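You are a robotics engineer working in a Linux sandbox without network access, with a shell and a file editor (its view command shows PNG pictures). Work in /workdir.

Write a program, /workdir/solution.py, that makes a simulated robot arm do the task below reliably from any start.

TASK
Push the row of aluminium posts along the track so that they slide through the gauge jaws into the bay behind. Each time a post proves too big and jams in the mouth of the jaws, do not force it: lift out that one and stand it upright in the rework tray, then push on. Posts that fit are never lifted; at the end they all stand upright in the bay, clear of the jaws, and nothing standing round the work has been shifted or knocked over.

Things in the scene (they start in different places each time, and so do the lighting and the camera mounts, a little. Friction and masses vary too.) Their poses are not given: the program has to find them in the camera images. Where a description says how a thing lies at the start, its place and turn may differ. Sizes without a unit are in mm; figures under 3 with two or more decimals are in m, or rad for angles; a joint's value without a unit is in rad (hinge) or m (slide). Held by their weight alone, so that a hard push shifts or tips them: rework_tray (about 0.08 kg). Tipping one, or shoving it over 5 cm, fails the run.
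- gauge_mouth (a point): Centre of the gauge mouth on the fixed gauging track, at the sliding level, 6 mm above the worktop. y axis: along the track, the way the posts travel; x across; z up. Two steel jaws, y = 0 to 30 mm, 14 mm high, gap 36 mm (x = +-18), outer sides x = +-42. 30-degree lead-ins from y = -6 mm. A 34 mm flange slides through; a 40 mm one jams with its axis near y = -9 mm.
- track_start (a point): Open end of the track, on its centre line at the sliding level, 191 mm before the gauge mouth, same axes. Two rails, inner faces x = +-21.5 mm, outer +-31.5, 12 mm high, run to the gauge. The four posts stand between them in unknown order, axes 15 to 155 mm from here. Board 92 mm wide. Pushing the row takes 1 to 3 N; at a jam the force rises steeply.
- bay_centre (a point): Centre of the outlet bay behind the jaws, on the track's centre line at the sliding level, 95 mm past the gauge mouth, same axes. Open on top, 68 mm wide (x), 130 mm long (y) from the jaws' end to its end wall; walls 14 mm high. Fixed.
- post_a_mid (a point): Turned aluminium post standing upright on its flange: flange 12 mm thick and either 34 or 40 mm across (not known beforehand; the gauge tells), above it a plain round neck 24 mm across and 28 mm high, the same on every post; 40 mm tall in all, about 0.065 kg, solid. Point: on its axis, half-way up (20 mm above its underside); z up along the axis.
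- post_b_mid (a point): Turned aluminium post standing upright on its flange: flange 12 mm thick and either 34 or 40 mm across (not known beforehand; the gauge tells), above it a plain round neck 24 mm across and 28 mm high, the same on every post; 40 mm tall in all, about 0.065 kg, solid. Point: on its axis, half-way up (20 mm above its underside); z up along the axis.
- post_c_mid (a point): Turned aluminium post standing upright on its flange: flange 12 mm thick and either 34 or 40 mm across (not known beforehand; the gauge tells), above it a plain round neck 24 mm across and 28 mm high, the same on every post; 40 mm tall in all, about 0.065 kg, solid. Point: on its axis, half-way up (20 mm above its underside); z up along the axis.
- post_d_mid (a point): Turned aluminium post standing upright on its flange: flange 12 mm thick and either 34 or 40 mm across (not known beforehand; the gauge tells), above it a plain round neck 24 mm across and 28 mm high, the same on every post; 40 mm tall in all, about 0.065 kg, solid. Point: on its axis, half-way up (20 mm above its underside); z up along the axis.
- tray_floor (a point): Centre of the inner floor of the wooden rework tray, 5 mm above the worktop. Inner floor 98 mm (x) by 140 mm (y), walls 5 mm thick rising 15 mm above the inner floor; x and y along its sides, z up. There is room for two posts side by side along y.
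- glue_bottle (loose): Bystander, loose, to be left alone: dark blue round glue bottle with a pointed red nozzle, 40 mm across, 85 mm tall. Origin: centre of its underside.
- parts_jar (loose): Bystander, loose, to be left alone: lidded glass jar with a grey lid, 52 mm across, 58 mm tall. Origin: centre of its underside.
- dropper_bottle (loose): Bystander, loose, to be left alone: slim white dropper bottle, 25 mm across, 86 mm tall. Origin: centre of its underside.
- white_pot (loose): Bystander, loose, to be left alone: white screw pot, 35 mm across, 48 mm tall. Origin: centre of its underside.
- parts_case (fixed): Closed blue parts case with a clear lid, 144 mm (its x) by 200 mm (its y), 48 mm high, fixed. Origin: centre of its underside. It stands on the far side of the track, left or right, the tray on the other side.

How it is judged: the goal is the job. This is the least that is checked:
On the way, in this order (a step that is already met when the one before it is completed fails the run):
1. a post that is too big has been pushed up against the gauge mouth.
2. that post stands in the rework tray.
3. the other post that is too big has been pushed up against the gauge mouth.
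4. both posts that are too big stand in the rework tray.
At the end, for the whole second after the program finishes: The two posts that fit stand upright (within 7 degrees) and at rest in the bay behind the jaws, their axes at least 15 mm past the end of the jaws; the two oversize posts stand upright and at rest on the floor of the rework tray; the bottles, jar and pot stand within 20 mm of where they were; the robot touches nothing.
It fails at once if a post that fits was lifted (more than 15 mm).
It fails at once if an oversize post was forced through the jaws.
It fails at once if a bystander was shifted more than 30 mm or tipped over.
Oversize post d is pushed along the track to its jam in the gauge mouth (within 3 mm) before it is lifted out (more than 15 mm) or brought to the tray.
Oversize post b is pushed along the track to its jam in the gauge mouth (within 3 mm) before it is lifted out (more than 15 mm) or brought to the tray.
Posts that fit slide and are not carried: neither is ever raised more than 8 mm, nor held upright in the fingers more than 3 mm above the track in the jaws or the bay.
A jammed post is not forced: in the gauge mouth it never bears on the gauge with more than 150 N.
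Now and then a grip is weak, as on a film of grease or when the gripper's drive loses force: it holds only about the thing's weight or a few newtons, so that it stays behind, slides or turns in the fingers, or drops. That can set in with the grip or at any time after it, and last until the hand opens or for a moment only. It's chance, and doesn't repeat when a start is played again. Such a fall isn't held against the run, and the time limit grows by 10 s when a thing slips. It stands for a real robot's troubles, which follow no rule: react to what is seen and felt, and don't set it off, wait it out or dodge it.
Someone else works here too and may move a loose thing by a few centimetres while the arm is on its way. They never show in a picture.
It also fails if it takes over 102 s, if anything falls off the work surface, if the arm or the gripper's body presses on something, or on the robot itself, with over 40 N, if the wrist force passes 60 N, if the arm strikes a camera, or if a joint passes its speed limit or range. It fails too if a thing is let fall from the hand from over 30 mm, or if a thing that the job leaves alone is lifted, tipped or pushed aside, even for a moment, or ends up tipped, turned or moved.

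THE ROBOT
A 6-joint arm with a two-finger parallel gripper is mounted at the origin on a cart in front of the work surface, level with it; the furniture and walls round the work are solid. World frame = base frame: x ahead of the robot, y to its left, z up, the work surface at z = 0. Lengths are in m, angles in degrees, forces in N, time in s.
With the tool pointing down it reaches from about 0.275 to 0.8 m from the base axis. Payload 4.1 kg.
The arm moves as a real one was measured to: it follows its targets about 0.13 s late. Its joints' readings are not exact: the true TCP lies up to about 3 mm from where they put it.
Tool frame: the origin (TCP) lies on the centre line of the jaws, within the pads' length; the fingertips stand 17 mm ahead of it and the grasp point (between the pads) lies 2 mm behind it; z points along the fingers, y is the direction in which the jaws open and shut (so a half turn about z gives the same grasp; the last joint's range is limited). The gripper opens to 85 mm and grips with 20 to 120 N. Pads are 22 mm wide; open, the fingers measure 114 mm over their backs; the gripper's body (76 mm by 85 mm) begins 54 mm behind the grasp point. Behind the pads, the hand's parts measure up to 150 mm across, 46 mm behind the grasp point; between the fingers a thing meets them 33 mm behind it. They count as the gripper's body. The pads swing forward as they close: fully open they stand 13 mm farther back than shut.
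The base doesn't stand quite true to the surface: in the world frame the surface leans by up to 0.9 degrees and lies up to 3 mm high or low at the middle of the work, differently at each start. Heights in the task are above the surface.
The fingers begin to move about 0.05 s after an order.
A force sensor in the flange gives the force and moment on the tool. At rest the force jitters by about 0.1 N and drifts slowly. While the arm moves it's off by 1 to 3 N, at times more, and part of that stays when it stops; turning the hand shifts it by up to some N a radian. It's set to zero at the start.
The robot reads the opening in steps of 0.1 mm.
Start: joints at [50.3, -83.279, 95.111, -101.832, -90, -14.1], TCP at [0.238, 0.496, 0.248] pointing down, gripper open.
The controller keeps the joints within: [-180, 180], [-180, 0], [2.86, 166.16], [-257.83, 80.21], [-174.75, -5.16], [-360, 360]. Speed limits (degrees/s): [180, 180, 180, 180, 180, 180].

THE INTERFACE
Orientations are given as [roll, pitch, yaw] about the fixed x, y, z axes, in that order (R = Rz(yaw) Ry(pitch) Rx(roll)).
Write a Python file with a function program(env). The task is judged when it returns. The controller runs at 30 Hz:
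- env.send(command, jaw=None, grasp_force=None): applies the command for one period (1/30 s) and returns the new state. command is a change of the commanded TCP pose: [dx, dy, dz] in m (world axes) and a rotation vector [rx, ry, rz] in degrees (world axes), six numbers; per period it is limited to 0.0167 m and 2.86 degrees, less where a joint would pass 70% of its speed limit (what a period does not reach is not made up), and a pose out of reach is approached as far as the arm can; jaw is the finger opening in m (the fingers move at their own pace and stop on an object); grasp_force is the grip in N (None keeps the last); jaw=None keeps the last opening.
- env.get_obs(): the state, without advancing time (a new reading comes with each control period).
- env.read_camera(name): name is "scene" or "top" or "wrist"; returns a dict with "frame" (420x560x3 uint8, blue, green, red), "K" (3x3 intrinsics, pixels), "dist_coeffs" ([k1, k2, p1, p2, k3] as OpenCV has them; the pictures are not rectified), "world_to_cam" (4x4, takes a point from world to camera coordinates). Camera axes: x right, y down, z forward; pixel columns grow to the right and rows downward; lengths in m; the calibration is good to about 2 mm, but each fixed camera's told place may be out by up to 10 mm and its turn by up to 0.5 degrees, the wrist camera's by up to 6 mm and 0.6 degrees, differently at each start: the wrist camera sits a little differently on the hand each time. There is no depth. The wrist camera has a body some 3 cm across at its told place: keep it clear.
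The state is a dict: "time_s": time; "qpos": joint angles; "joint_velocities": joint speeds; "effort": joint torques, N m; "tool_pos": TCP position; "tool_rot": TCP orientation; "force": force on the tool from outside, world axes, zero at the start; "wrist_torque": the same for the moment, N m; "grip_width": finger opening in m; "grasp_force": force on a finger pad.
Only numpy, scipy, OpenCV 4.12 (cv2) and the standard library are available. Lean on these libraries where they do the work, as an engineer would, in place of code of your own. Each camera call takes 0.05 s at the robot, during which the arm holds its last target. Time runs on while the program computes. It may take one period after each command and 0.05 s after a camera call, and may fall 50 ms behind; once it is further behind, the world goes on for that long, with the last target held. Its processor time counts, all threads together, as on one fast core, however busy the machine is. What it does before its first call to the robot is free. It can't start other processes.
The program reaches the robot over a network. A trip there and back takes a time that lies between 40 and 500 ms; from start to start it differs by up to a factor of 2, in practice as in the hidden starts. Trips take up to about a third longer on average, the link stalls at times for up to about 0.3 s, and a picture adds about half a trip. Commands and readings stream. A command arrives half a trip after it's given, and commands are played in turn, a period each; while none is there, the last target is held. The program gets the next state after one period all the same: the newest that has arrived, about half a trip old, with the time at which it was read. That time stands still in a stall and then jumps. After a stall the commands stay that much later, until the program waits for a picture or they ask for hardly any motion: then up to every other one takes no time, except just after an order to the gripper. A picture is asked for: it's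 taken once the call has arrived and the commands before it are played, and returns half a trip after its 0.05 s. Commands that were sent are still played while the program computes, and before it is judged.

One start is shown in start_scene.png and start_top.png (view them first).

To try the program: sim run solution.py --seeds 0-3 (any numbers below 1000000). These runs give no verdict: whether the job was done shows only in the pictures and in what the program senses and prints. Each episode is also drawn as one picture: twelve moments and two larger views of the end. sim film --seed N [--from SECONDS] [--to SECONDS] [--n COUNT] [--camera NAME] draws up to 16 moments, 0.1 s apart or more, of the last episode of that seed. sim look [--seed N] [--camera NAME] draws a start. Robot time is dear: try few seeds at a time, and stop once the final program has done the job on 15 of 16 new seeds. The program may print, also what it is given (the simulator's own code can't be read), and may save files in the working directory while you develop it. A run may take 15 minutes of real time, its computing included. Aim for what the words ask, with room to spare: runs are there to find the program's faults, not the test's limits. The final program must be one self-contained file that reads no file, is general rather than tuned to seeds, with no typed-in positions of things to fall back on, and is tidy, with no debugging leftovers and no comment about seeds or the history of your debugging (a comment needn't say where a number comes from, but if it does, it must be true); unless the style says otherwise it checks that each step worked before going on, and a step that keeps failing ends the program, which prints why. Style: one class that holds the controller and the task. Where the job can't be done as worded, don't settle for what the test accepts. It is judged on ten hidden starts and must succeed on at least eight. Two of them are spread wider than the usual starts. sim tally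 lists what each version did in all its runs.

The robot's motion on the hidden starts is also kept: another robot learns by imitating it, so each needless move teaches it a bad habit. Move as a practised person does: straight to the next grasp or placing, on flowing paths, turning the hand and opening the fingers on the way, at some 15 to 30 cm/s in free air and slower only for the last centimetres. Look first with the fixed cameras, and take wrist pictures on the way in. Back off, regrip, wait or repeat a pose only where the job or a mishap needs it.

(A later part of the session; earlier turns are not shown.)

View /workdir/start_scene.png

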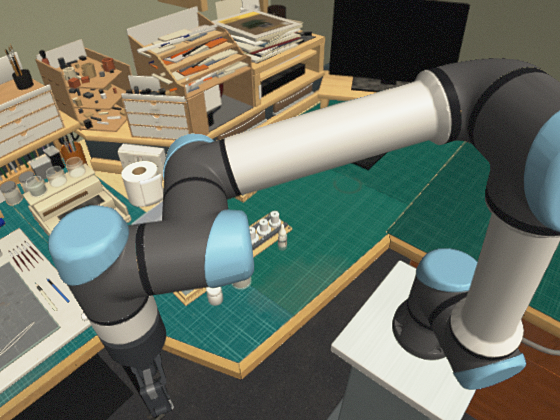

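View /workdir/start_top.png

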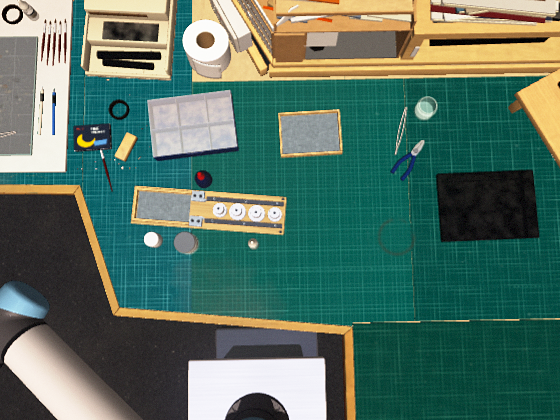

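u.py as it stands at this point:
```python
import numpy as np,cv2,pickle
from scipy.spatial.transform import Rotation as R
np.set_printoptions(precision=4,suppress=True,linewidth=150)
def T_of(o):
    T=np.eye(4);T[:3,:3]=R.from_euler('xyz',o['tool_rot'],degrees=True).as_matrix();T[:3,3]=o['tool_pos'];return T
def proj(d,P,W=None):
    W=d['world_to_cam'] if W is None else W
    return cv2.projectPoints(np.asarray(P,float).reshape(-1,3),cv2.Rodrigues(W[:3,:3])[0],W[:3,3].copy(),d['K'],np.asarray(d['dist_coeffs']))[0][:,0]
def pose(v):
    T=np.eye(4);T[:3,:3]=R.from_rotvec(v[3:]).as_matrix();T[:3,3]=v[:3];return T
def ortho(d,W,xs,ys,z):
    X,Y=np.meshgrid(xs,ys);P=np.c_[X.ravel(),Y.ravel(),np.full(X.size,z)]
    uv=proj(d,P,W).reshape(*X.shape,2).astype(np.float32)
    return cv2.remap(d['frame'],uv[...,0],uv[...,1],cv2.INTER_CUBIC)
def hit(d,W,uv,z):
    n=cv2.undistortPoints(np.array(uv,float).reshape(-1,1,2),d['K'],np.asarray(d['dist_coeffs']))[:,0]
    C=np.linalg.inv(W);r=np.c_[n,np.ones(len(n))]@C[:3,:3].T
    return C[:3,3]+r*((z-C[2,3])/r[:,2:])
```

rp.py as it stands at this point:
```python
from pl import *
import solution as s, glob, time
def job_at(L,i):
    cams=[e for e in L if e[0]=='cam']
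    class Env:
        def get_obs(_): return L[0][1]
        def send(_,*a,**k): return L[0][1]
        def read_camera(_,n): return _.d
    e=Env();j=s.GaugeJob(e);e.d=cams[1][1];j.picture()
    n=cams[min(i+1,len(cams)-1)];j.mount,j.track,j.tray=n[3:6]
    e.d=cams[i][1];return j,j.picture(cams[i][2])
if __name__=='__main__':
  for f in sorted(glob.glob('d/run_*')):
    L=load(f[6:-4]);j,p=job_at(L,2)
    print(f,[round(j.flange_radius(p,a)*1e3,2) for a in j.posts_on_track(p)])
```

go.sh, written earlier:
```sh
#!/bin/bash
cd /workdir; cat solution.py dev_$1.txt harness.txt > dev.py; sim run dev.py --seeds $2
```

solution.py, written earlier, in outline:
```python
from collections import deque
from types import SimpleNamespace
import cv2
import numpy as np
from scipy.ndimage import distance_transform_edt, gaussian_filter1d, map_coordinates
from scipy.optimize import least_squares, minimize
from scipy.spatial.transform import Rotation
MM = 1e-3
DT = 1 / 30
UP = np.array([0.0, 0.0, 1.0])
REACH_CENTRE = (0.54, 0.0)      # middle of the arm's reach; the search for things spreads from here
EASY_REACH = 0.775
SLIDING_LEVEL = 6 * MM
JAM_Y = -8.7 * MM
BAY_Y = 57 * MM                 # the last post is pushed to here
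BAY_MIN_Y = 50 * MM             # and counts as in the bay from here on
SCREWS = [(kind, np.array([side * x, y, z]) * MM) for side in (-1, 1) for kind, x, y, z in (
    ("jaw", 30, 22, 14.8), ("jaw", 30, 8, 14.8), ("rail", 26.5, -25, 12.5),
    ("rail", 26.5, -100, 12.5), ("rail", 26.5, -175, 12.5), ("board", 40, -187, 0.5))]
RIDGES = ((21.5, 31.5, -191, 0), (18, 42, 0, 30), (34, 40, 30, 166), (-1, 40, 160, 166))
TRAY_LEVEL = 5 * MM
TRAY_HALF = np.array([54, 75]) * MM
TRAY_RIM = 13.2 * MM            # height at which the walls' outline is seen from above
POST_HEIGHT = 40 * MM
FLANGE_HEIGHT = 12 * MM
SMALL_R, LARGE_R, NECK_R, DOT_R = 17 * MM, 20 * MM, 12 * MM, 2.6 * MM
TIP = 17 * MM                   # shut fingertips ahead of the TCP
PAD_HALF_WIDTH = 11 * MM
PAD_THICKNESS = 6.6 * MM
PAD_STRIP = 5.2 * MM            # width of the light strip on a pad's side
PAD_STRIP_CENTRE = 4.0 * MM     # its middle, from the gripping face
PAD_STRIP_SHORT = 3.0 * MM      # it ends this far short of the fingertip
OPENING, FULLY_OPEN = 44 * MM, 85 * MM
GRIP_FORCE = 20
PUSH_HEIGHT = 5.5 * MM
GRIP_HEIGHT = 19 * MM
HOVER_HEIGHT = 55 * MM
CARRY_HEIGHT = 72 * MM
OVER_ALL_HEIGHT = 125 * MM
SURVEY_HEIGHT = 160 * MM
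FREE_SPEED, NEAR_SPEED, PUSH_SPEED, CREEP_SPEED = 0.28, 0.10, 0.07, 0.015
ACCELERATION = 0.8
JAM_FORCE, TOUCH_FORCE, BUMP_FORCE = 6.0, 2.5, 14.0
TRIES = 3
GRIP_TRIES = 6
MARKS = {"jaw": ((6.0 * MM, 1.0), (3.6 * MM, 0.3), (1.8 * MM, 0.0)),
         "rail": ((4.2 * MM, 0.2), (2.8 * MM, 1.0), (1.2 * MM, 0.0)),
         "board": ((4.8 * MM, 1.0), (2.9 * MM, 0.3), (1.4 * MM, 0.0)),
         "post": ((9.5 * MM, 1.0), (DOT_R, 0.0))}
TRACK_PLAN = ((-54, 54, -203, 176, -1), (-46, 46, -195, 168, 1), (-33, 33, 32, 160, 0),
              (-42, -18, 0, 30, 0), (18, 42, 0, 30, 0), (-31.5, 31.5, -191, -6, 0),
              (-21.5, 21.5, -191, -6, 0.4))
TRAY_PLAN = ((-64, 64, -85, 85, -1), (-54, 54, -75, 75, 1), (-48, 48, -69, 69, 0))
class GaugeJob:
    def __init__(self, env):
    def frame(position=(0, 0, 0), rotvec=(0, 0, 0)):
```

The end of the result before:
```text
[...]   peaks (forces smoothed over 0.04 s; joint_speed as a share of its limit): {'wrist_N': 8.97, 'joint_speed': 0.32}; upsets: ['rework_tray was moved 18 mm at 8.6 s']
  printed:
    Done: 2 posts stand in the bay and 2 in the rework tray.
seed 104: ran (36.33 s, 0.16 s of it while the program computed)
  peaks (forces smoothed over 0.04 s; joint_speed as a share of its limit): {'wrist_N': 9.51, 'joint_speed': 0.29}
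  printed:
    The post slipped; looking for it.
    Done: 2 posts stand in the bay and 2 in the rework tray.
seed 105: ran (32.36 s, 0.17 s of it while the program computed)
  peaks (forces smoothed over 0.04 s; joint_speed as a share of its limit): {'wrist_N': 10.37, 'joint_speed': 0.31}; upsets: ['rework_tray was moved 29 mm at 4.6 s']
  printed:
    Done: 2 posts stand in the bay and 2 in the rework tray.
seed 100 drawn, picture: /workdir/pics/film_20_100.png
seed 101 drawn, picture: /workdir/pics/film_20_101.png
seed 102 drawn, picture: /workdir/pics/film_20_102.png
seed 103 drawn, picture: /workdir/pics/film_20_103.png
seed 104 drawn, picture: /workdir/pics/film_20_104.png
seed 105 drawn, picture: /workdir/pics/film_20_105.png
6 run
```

```bash
cd /workdir; cat > ends.py <<'E'
import cv2,sys,glob,os,numpy as np
o=[]
for s in sys.argv[1:]:
    f=max(glob.glob(f'pics/film_*_{s}.png'),key=os.path.getmtime);im=cv2.imread(f)[675:]
    im=cv2.resize(np.hstack([im[:,:600],im[40:340,700:1100].repeat(3,0).repeat(3,1)[::2,::2][:im.shape[0]]]),None,fx=.8,fy=.8,interpolation=cv2.INTER_AREA);cv2.putText(im,s,(10,50),0,1,(0,0,255),2);o.append(im)
cv2.imwrite('m.png',np.vstack([np.hstack(o[i:i+2]) for i in range(0,len(o),2)]))
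E
python3 ends.py 100 101 102 103 104 105
```

View /workdir/m.png

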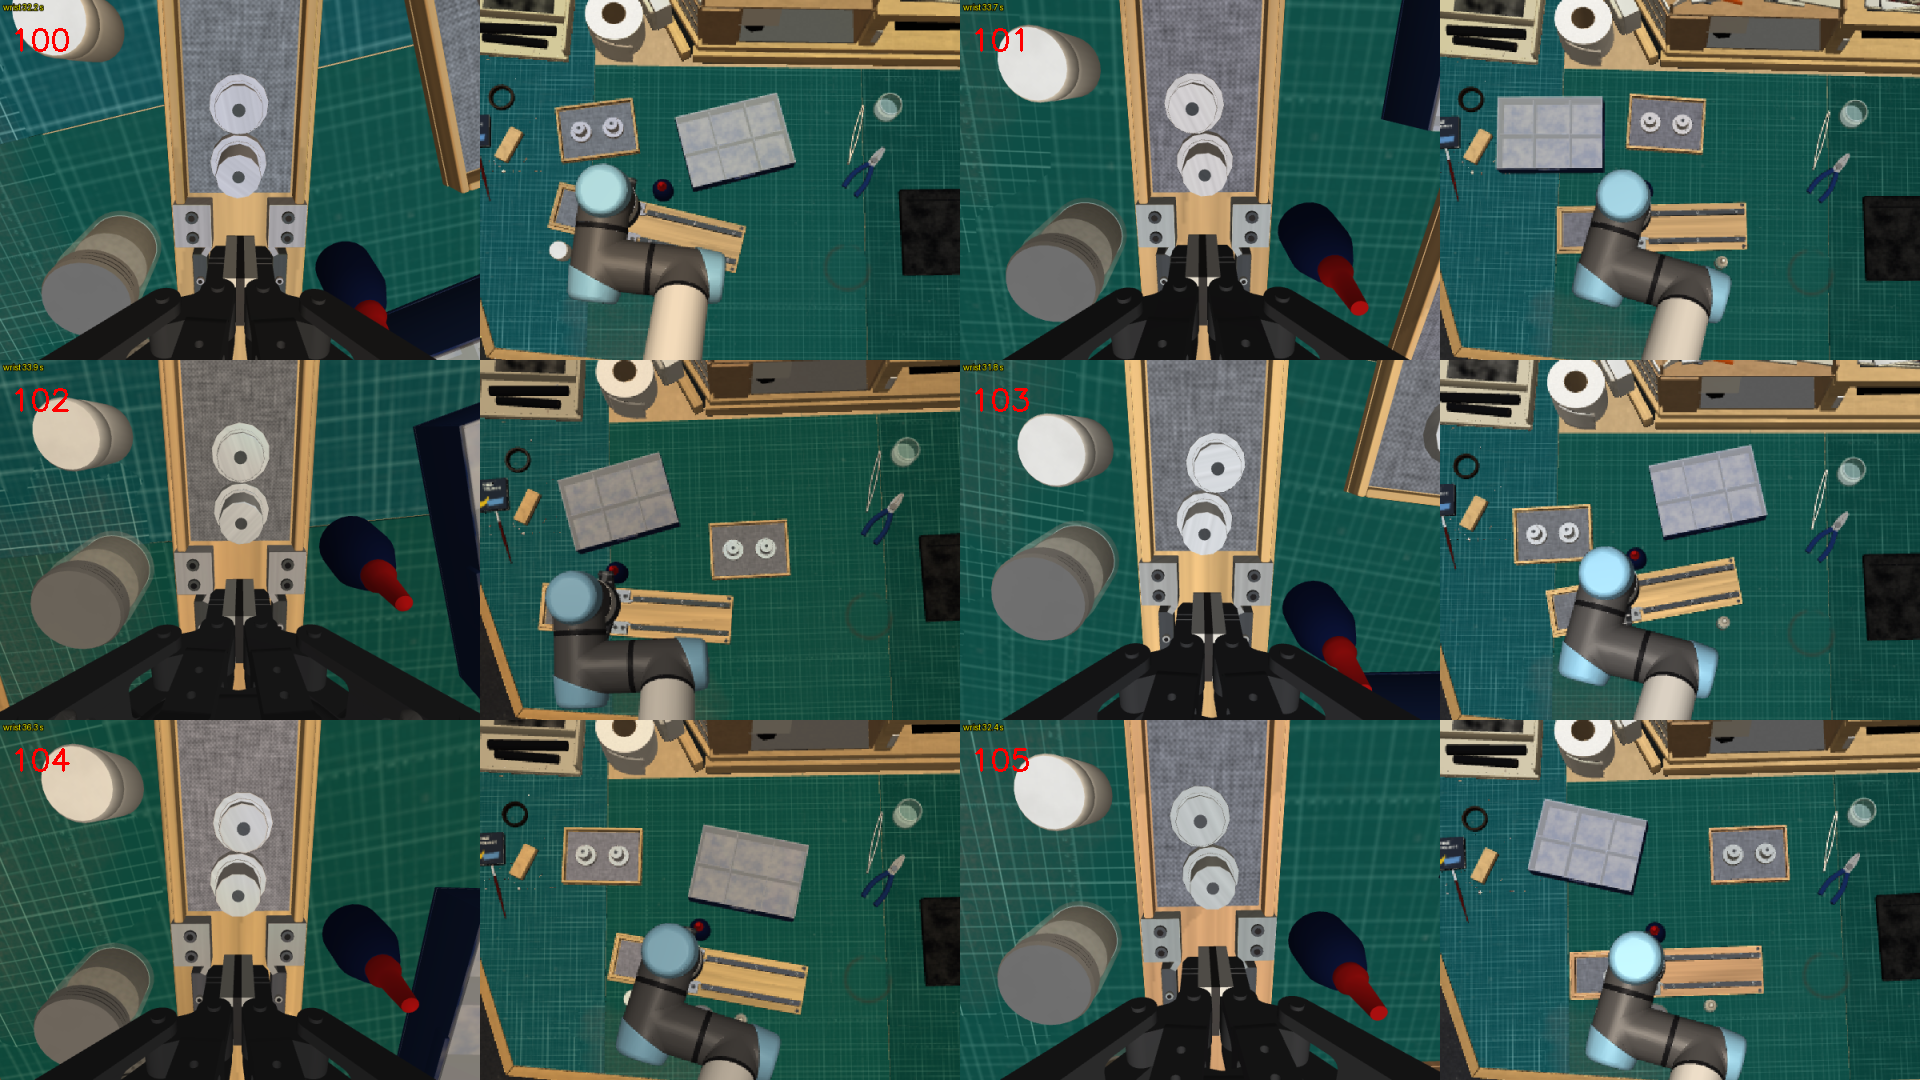

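```bash
cd /workdir; python3 - <<'E'
from u import *
import solution as s,glob
S,L=pickle.load(open('d/p1.pkl','rb'))
class Env:
    def get_obs(s): return S[0][2]
    def read_camera(s,n): return s.d
e=Env();j=s.GaugeJob(e)
for f in sorted(glob.glob('d/top_*.png')):
    e.d=dict(S[0][1]);e.d['frame']=cv2.imread(f);p=j.picture('top');j.track,j.tray=j.locate_from_above(p);j.map_floor(p)
    a=j.tcp(j.track,0,-.0087,.075);o=[]
    for k in range(2):
        j.in_tray=[] if k==0 else [sp];sp=j.free_spot();g=j.tcp(j.tray,*sp,.072)
        r=j.route(a,g);P=[a]+[x[0] for x in r];o.append((len(r),round(float(sum(np.linalg.norm(np.diff(P,axis=0),axis=1))/np.linalg.norm(g-a)),2),len(j.route(g,j.pusher(-.12,.055))),len(j.route(g,j.pusher(.004,.055)))))
    im,c=j.rectify(p,j.track,(.08,0,.075),(.03,.06),.001);b,g_,r_=np.moveaxis(im,-1,0);m=(r_>100)&(r_>2.5*g_);yy,xx=np.nonzero(m)
    im2,c2=j.rectify(p,j.track,(-.085,-.125,.06),(.03,.06),.001);y2,x2=np.nonzero(j.shade(im2)>-.4)
    print(f[6:8],o,'nozzle',(c[:2]*1e3+[xx.mean(),yy.mean()]).round(),'dropper',(c2[:2]*1e3+[np.median(x2),np.median(y2)]).round(),'room',(j.room(j.to_world(j.track,[(0,y,0) for y in np.arange(-.2,.04,.005)])).min()*1e3).round())
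E
```

```bash
cd /workdir; sim run solution.py --seeds 106-110 | grep -v drawn
```

```text
10 [(2, 1.01, 1, 2), (2, 1.03, 1, 2)] nozzle [ 67. -18.] dropper [ -72. -148.] room 54.0
11 [(1, 1.0, 2, 1), (1, 1.0, 2, 1)] nozzle [ 73. -13.] dropper [ -73. -122.] room 53.0
12 [(1, 1.0, 1, 1), (2, 1.0, 1, 2)] nozzle [73.  5.] dropper [ -75. -100.] room 54.0
13 [(1, 1.0, 1, 1), (1, 1.0, 1, 1)] nozzle [70. 11.] dropper [ -73. -151.] room 54.0
14 [(2, 1.04, 2, 2), (2, 1.07, 3, 2)] nozzle [75. 14.] dropper [-78. -94.] room 54.0
15 [(2, 1.1, 2, 2), (2, 1.34, 2, 2)] nozzle [70.  7.] dropper [ -65. -155.] room 55.0
16 [(1, 1.0, 1, 1), (2, 1.0, 1, 2)] nozzle [67. 10.] dropper [ -68. -108.] room 54.0
17 [(2, 1.04, 2, 2), (2, 1.15, 3, 2)] nozzle [70. 27.] dropper [-79. -89.] room 54.0
18 [(2, 1.07, 2, 2), (2, 1.16, 2, 2)] nozzle [69. 20.] dropper [ -76. -125.] room 54.0
19 [(2, 1.0, 2, 2), (2, 1.02, 3, 2)] nozzle [ 67. -23.] dropper [ -70. -118.] room 54.0
20 [(2, 1.0, 2, 1), (2, 1.03, 2, 2)] nozzle [ 66. -12.] dropper [ -68. -150.] room 54.0
21 [(2, 1.02, 2, 2), (2, 1.09, 2, 2)] nozzle [68.  8.] dropper [ -67. -113.] room 54.0
22 [(1, 1.0, 2, 1), (1, 1.0, 2, 1)] nozzle [71. -6.] dropper [ -65. -100.] room 55.0
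23 [(1, 1.0, 1, 1), (2, 1.0, 1, 2)] nozzle [73. 22.] dropper [ -63. -124.] room 54.0
24 [(2, 1.01, 1, 2), (2, 1.05, 1, 2)] nozzle [ 72. -13.] dropper [ -67. -120.] room 54.0
25 [(2, 1.02, 1, 2), (2, 1.06, 1, 2)] nozzle [68. 10.] dropper [ -66. -113.] room 55.0
26 [(2, 1.18, 2, 2), (2, 1.34, 2, 2)] nozzle [69. -9.] dropper [-78. -97.] room 55.0
27 [(2, 1.01, 1, 2), (2, 1.04, 1, 2)] nozzle [ 69. -14.] dropper [ -72. -108.] room 55.0
28 [(1, 1.0, 1, 1), (2, 1.02, 1, 2)] nozzle [78. 24.] dropper [ -69. -117.] room 54.0
29 [(1, 1.0, 1, 1), (2, 1.0, 1, 2)] nozzle [69.  1.] dropper [-75. -85.] room 55.0
30 [(2, 1.01, 2, 2), (2, 1.04, 3, 2)] nozzle [ 68. -11.] dropper [ -69. -106.] room 54.0
31 [(1, 1.0, 1, 1), (2, 1.0, 1, 2)] nozzle [ 74. -16.] dropper [-77. -86.] room 54.0
32 [(2, 1.02, 2, 2), (2, 1.1, 3, 2)] nozzle [69.  2.] dropper [ -65. -151.] room 55.0
33 [(1, 1.0, 1, 1), (2, 1.0, 1, 2)] nozzle [73. 17.] dropper [-75. -81.] room 54.0
```

```text
seed 106: ran (36.03 s, 0.17 s of it while the program computed)
  peaks (forces smoothed over 0.04 s; joint_speed as a share of its limit): {'wrist_N': 9.98, 'joint_speed': 0.31}
  printed:
    Done: 2 posts stand in the bay and 2 in the rework tray.
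seed 107: ran (34.83 s, 0.17 s of it while the program computed)
  peaks (forces smoothed over 0.04 s; joint_speed as a share of its limit): {'wrist_N': 11.26, 'joint_speed': 0.32}
  printed:
    The post slipped; looking for it.
    Done: 2 posts stand in the bay and 2 in the rework tray.
seed 108: ran (37.41 s, 0.17 s of it while the program computed)
  peaks (forces smoothed over 0.04 s; joint_speed as a share of its limit): {'wrist_N': 10.17, 'joint_speed': 0.31}; upsets: ['rework_tray was moved 27 mm at 4.4 s']
  printed:
    The post slipped; looking for it.
    Done: 2 posts stand in the bay and 2 in the rework tray.
seed 109: ran (34.45 s, 0.2 s of it while the program computed)
  peaks (forces smoothed over 0.04 s; joint_speed as a share of its limit): {'wrist_N': 10.38, 'joint_speed': 0.28}
  printed:
    Done: 2 posts stand in the bay and 2 in the rework tray.
seed 110: ran (34.74 s, 0.16 s of it while the program computed)
  peaks (forces smoothed over 0.04 s; joint_speed as a share of its limit): {'wrist_N': 11.68, 'joint_speed': 0.31}
  printed:
    Done: 2 posts stand in the bay and 2 in the rework tray.
5 run
```

```bash
cd /workdir; sim run solution.py --seeds 111-115 | grep -v drawn; python3 - <<'E'
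from rp import *
L=load('0.06591');o=[]
for i,h in((3,86-11.5),(4,85-25)):
    j,p=job_at(L,i);F=np.eye(4);F[:3]=[[0,0,1,0],[1,0,0,0],[0,1,0,0]]
    im,c=j.rectify(p,p.tool@F,(0,-.025,0),(.085,.05),.0002);im=np.clip(im*2,0,255).astype(np.uint8)
    r=int((.017-h/1e3-c[1])/.0002);cv2.line(im,(0,r),(850,r),(0,0,255))
    for y in(-63,-50,50,63): cv2.line(im,(int(425+y*5),r-25),(int(425+y*5),r+25),(0,255,255))
    o.append(im[::-1])
cv2.imwrite('m2.png',np.hstack(o))
E
python3 ends.py 106 107 108 109 110 111 112 113 114 115
```

View /workdir/m.png

View /workdir/m2.png

```text
seed 111: ran (37.36 s, 0.21 s of it while the program computed)
  peaks (forces smoothed over 0.04 s; joint_speed as a share of its limit): {'wrist_N': 10.13, 'joint_speed': 0.3}
  printed:
    The post slipped; looking for it.
    Done: 2 posts stand in the bay and 2 in the rework tray.
seed 112: ran (32.6 s, 0.17 s of it while the program computed)
  peaks (forces smoothed over 0.04 s; joint_speed as a share of its limit): {'wrist_N': 10.73, 'joint_speed': 0.28}
  printed:
    Done: 2 posts stand in the bay and 2 in the rework tray.
seed 113: ran (35.54 s, 0.2 s of it while the program computed)
  peaks (forces smoothed over 0.04 s; joint_speed as a share of its limit): {'wrist_N': 9.99, 'joint_speed': 0.32}
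  printed:
    Done: 2 posts stand in the bay and 2 in the rework tray.
seed 114: ran (32.46 s, 0.18 s of it while the program computed)
  peaks (forces smoothed over 0.04 s; joint_speed as a share of its limit): {'wrist_N': 9.14, 'joint_speed': 0.3}
  printed:
    Done: 2 posts stand in the bay and 2 in the rework tray.
seed 115: ran (32.87 s, 0.17 s of it while the program computed)
  peaks (forces smoothed over 0.04 s; joint_speed as a share of its limit): {'wrist_N': 10.15, 'joint_speed': 0.32}
  printed:
    Done: 2 posts stand in the bay and 2 in the rework tray.
5 run
```

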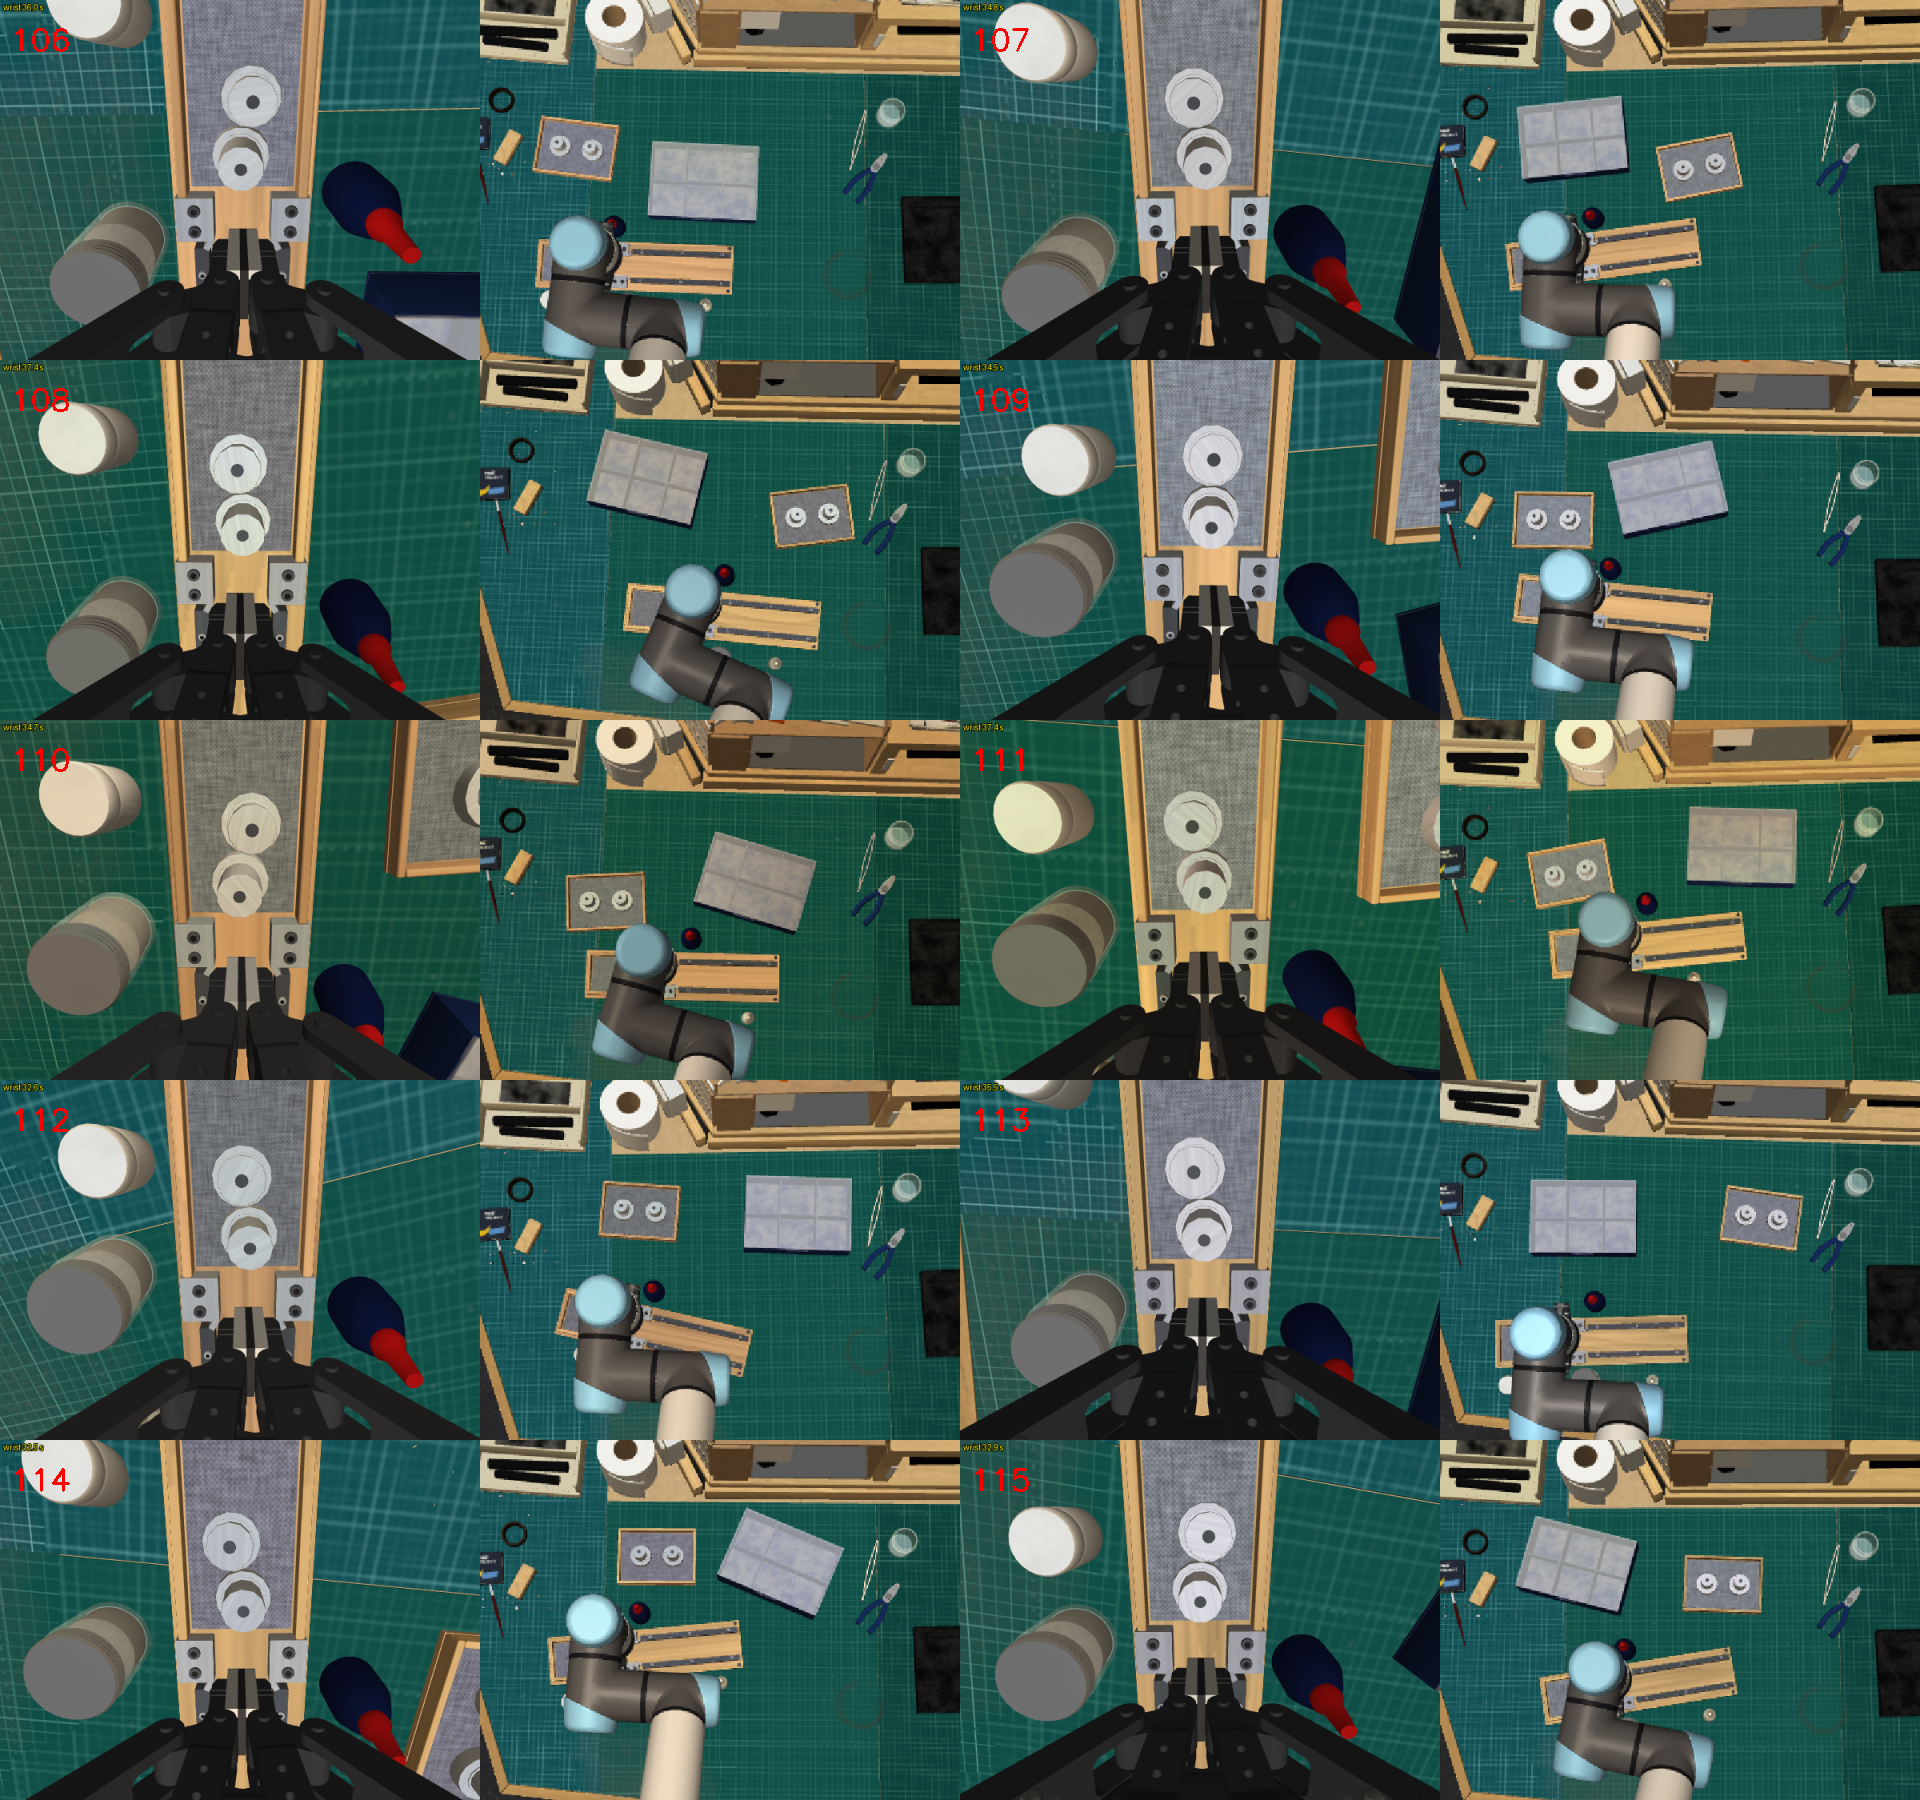

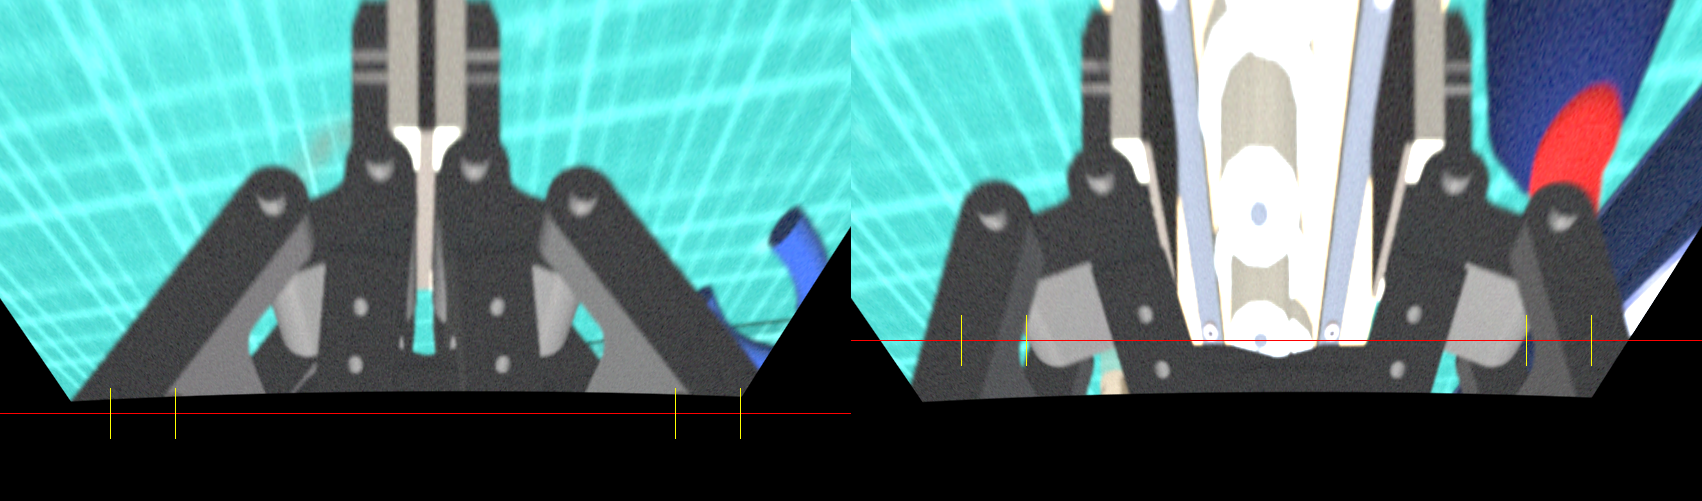

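```bash
cd /workdir; sim tally; grep -nE "open\(|pickle|seed|print\(" solution.py; mkdir -p dev && mv d *.txt b0.py dev.py ed.py ends.py fin.py go.sh ik.py m.png m2.png off.py pl.py probe*.py rp.py sheet.py t2.py ts.py u.py dev/; ls
```

```text
version 1, probe0.py: 1 runs, on seeds 0; peak wrist force 0 N, highest fall 0 mm, largest shift of a thing to be left alone 0 mm
version 2, probe1.py: 1 runs, on seeds 0; peak wrist force 1 N, highest fall 0 mm, largest shift of a thing to be left alone 0 mm
version 3, dev.py: 2 runs, on seeds 0-1; peak wrist force 27 N, highest fall 0 mm, largest shift of a thing to be left alone 0 mm
version 4, dev.py: 4 runs, on seeds 2-5; peak wrist force 61 N, highest fall 0 mm, largest shift of a thing to be left alone 0 mm
version 5, dev.py: 2 runs, on seeds 4-5; peak wrist force 11 N, highest fall 28 mm, largest shift of a thing to be left alone 0 mm
version 6, dev.py: 2 runs, on seeds 6-7; peak wrist force 16 N, highest fall 28 mm, largest shift of a thing to be left alone 0 mm
version 7, dev.py: 1 runs, on seeds 8; peak wrist force 17 N, highest fall 0 mm, largest shift of a thing to be left alone 0 mm
version 8, dev.py: 1 runs, on seeds 7; peak wrist force 10 N, highest fall 37 mm, largest shift of a thing to be left alone 0 mm
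version 9, solution.py as it stands: 16 runs, on seeds 100-115; peak wrist force 13 N, highest fall 0 mm, largest shift of a thing to be left alone 0 mm
1040:            print("The post slipped; looking for it.")
1064:        print(f"Done: {len(self.row)} posts stand in the bay and {len(self.in_tray)} in the rework tray.")
1071:        print(f"Stopped: {reason}.")
dev
pics
solution.py
start_scene.png
start_top.png
```

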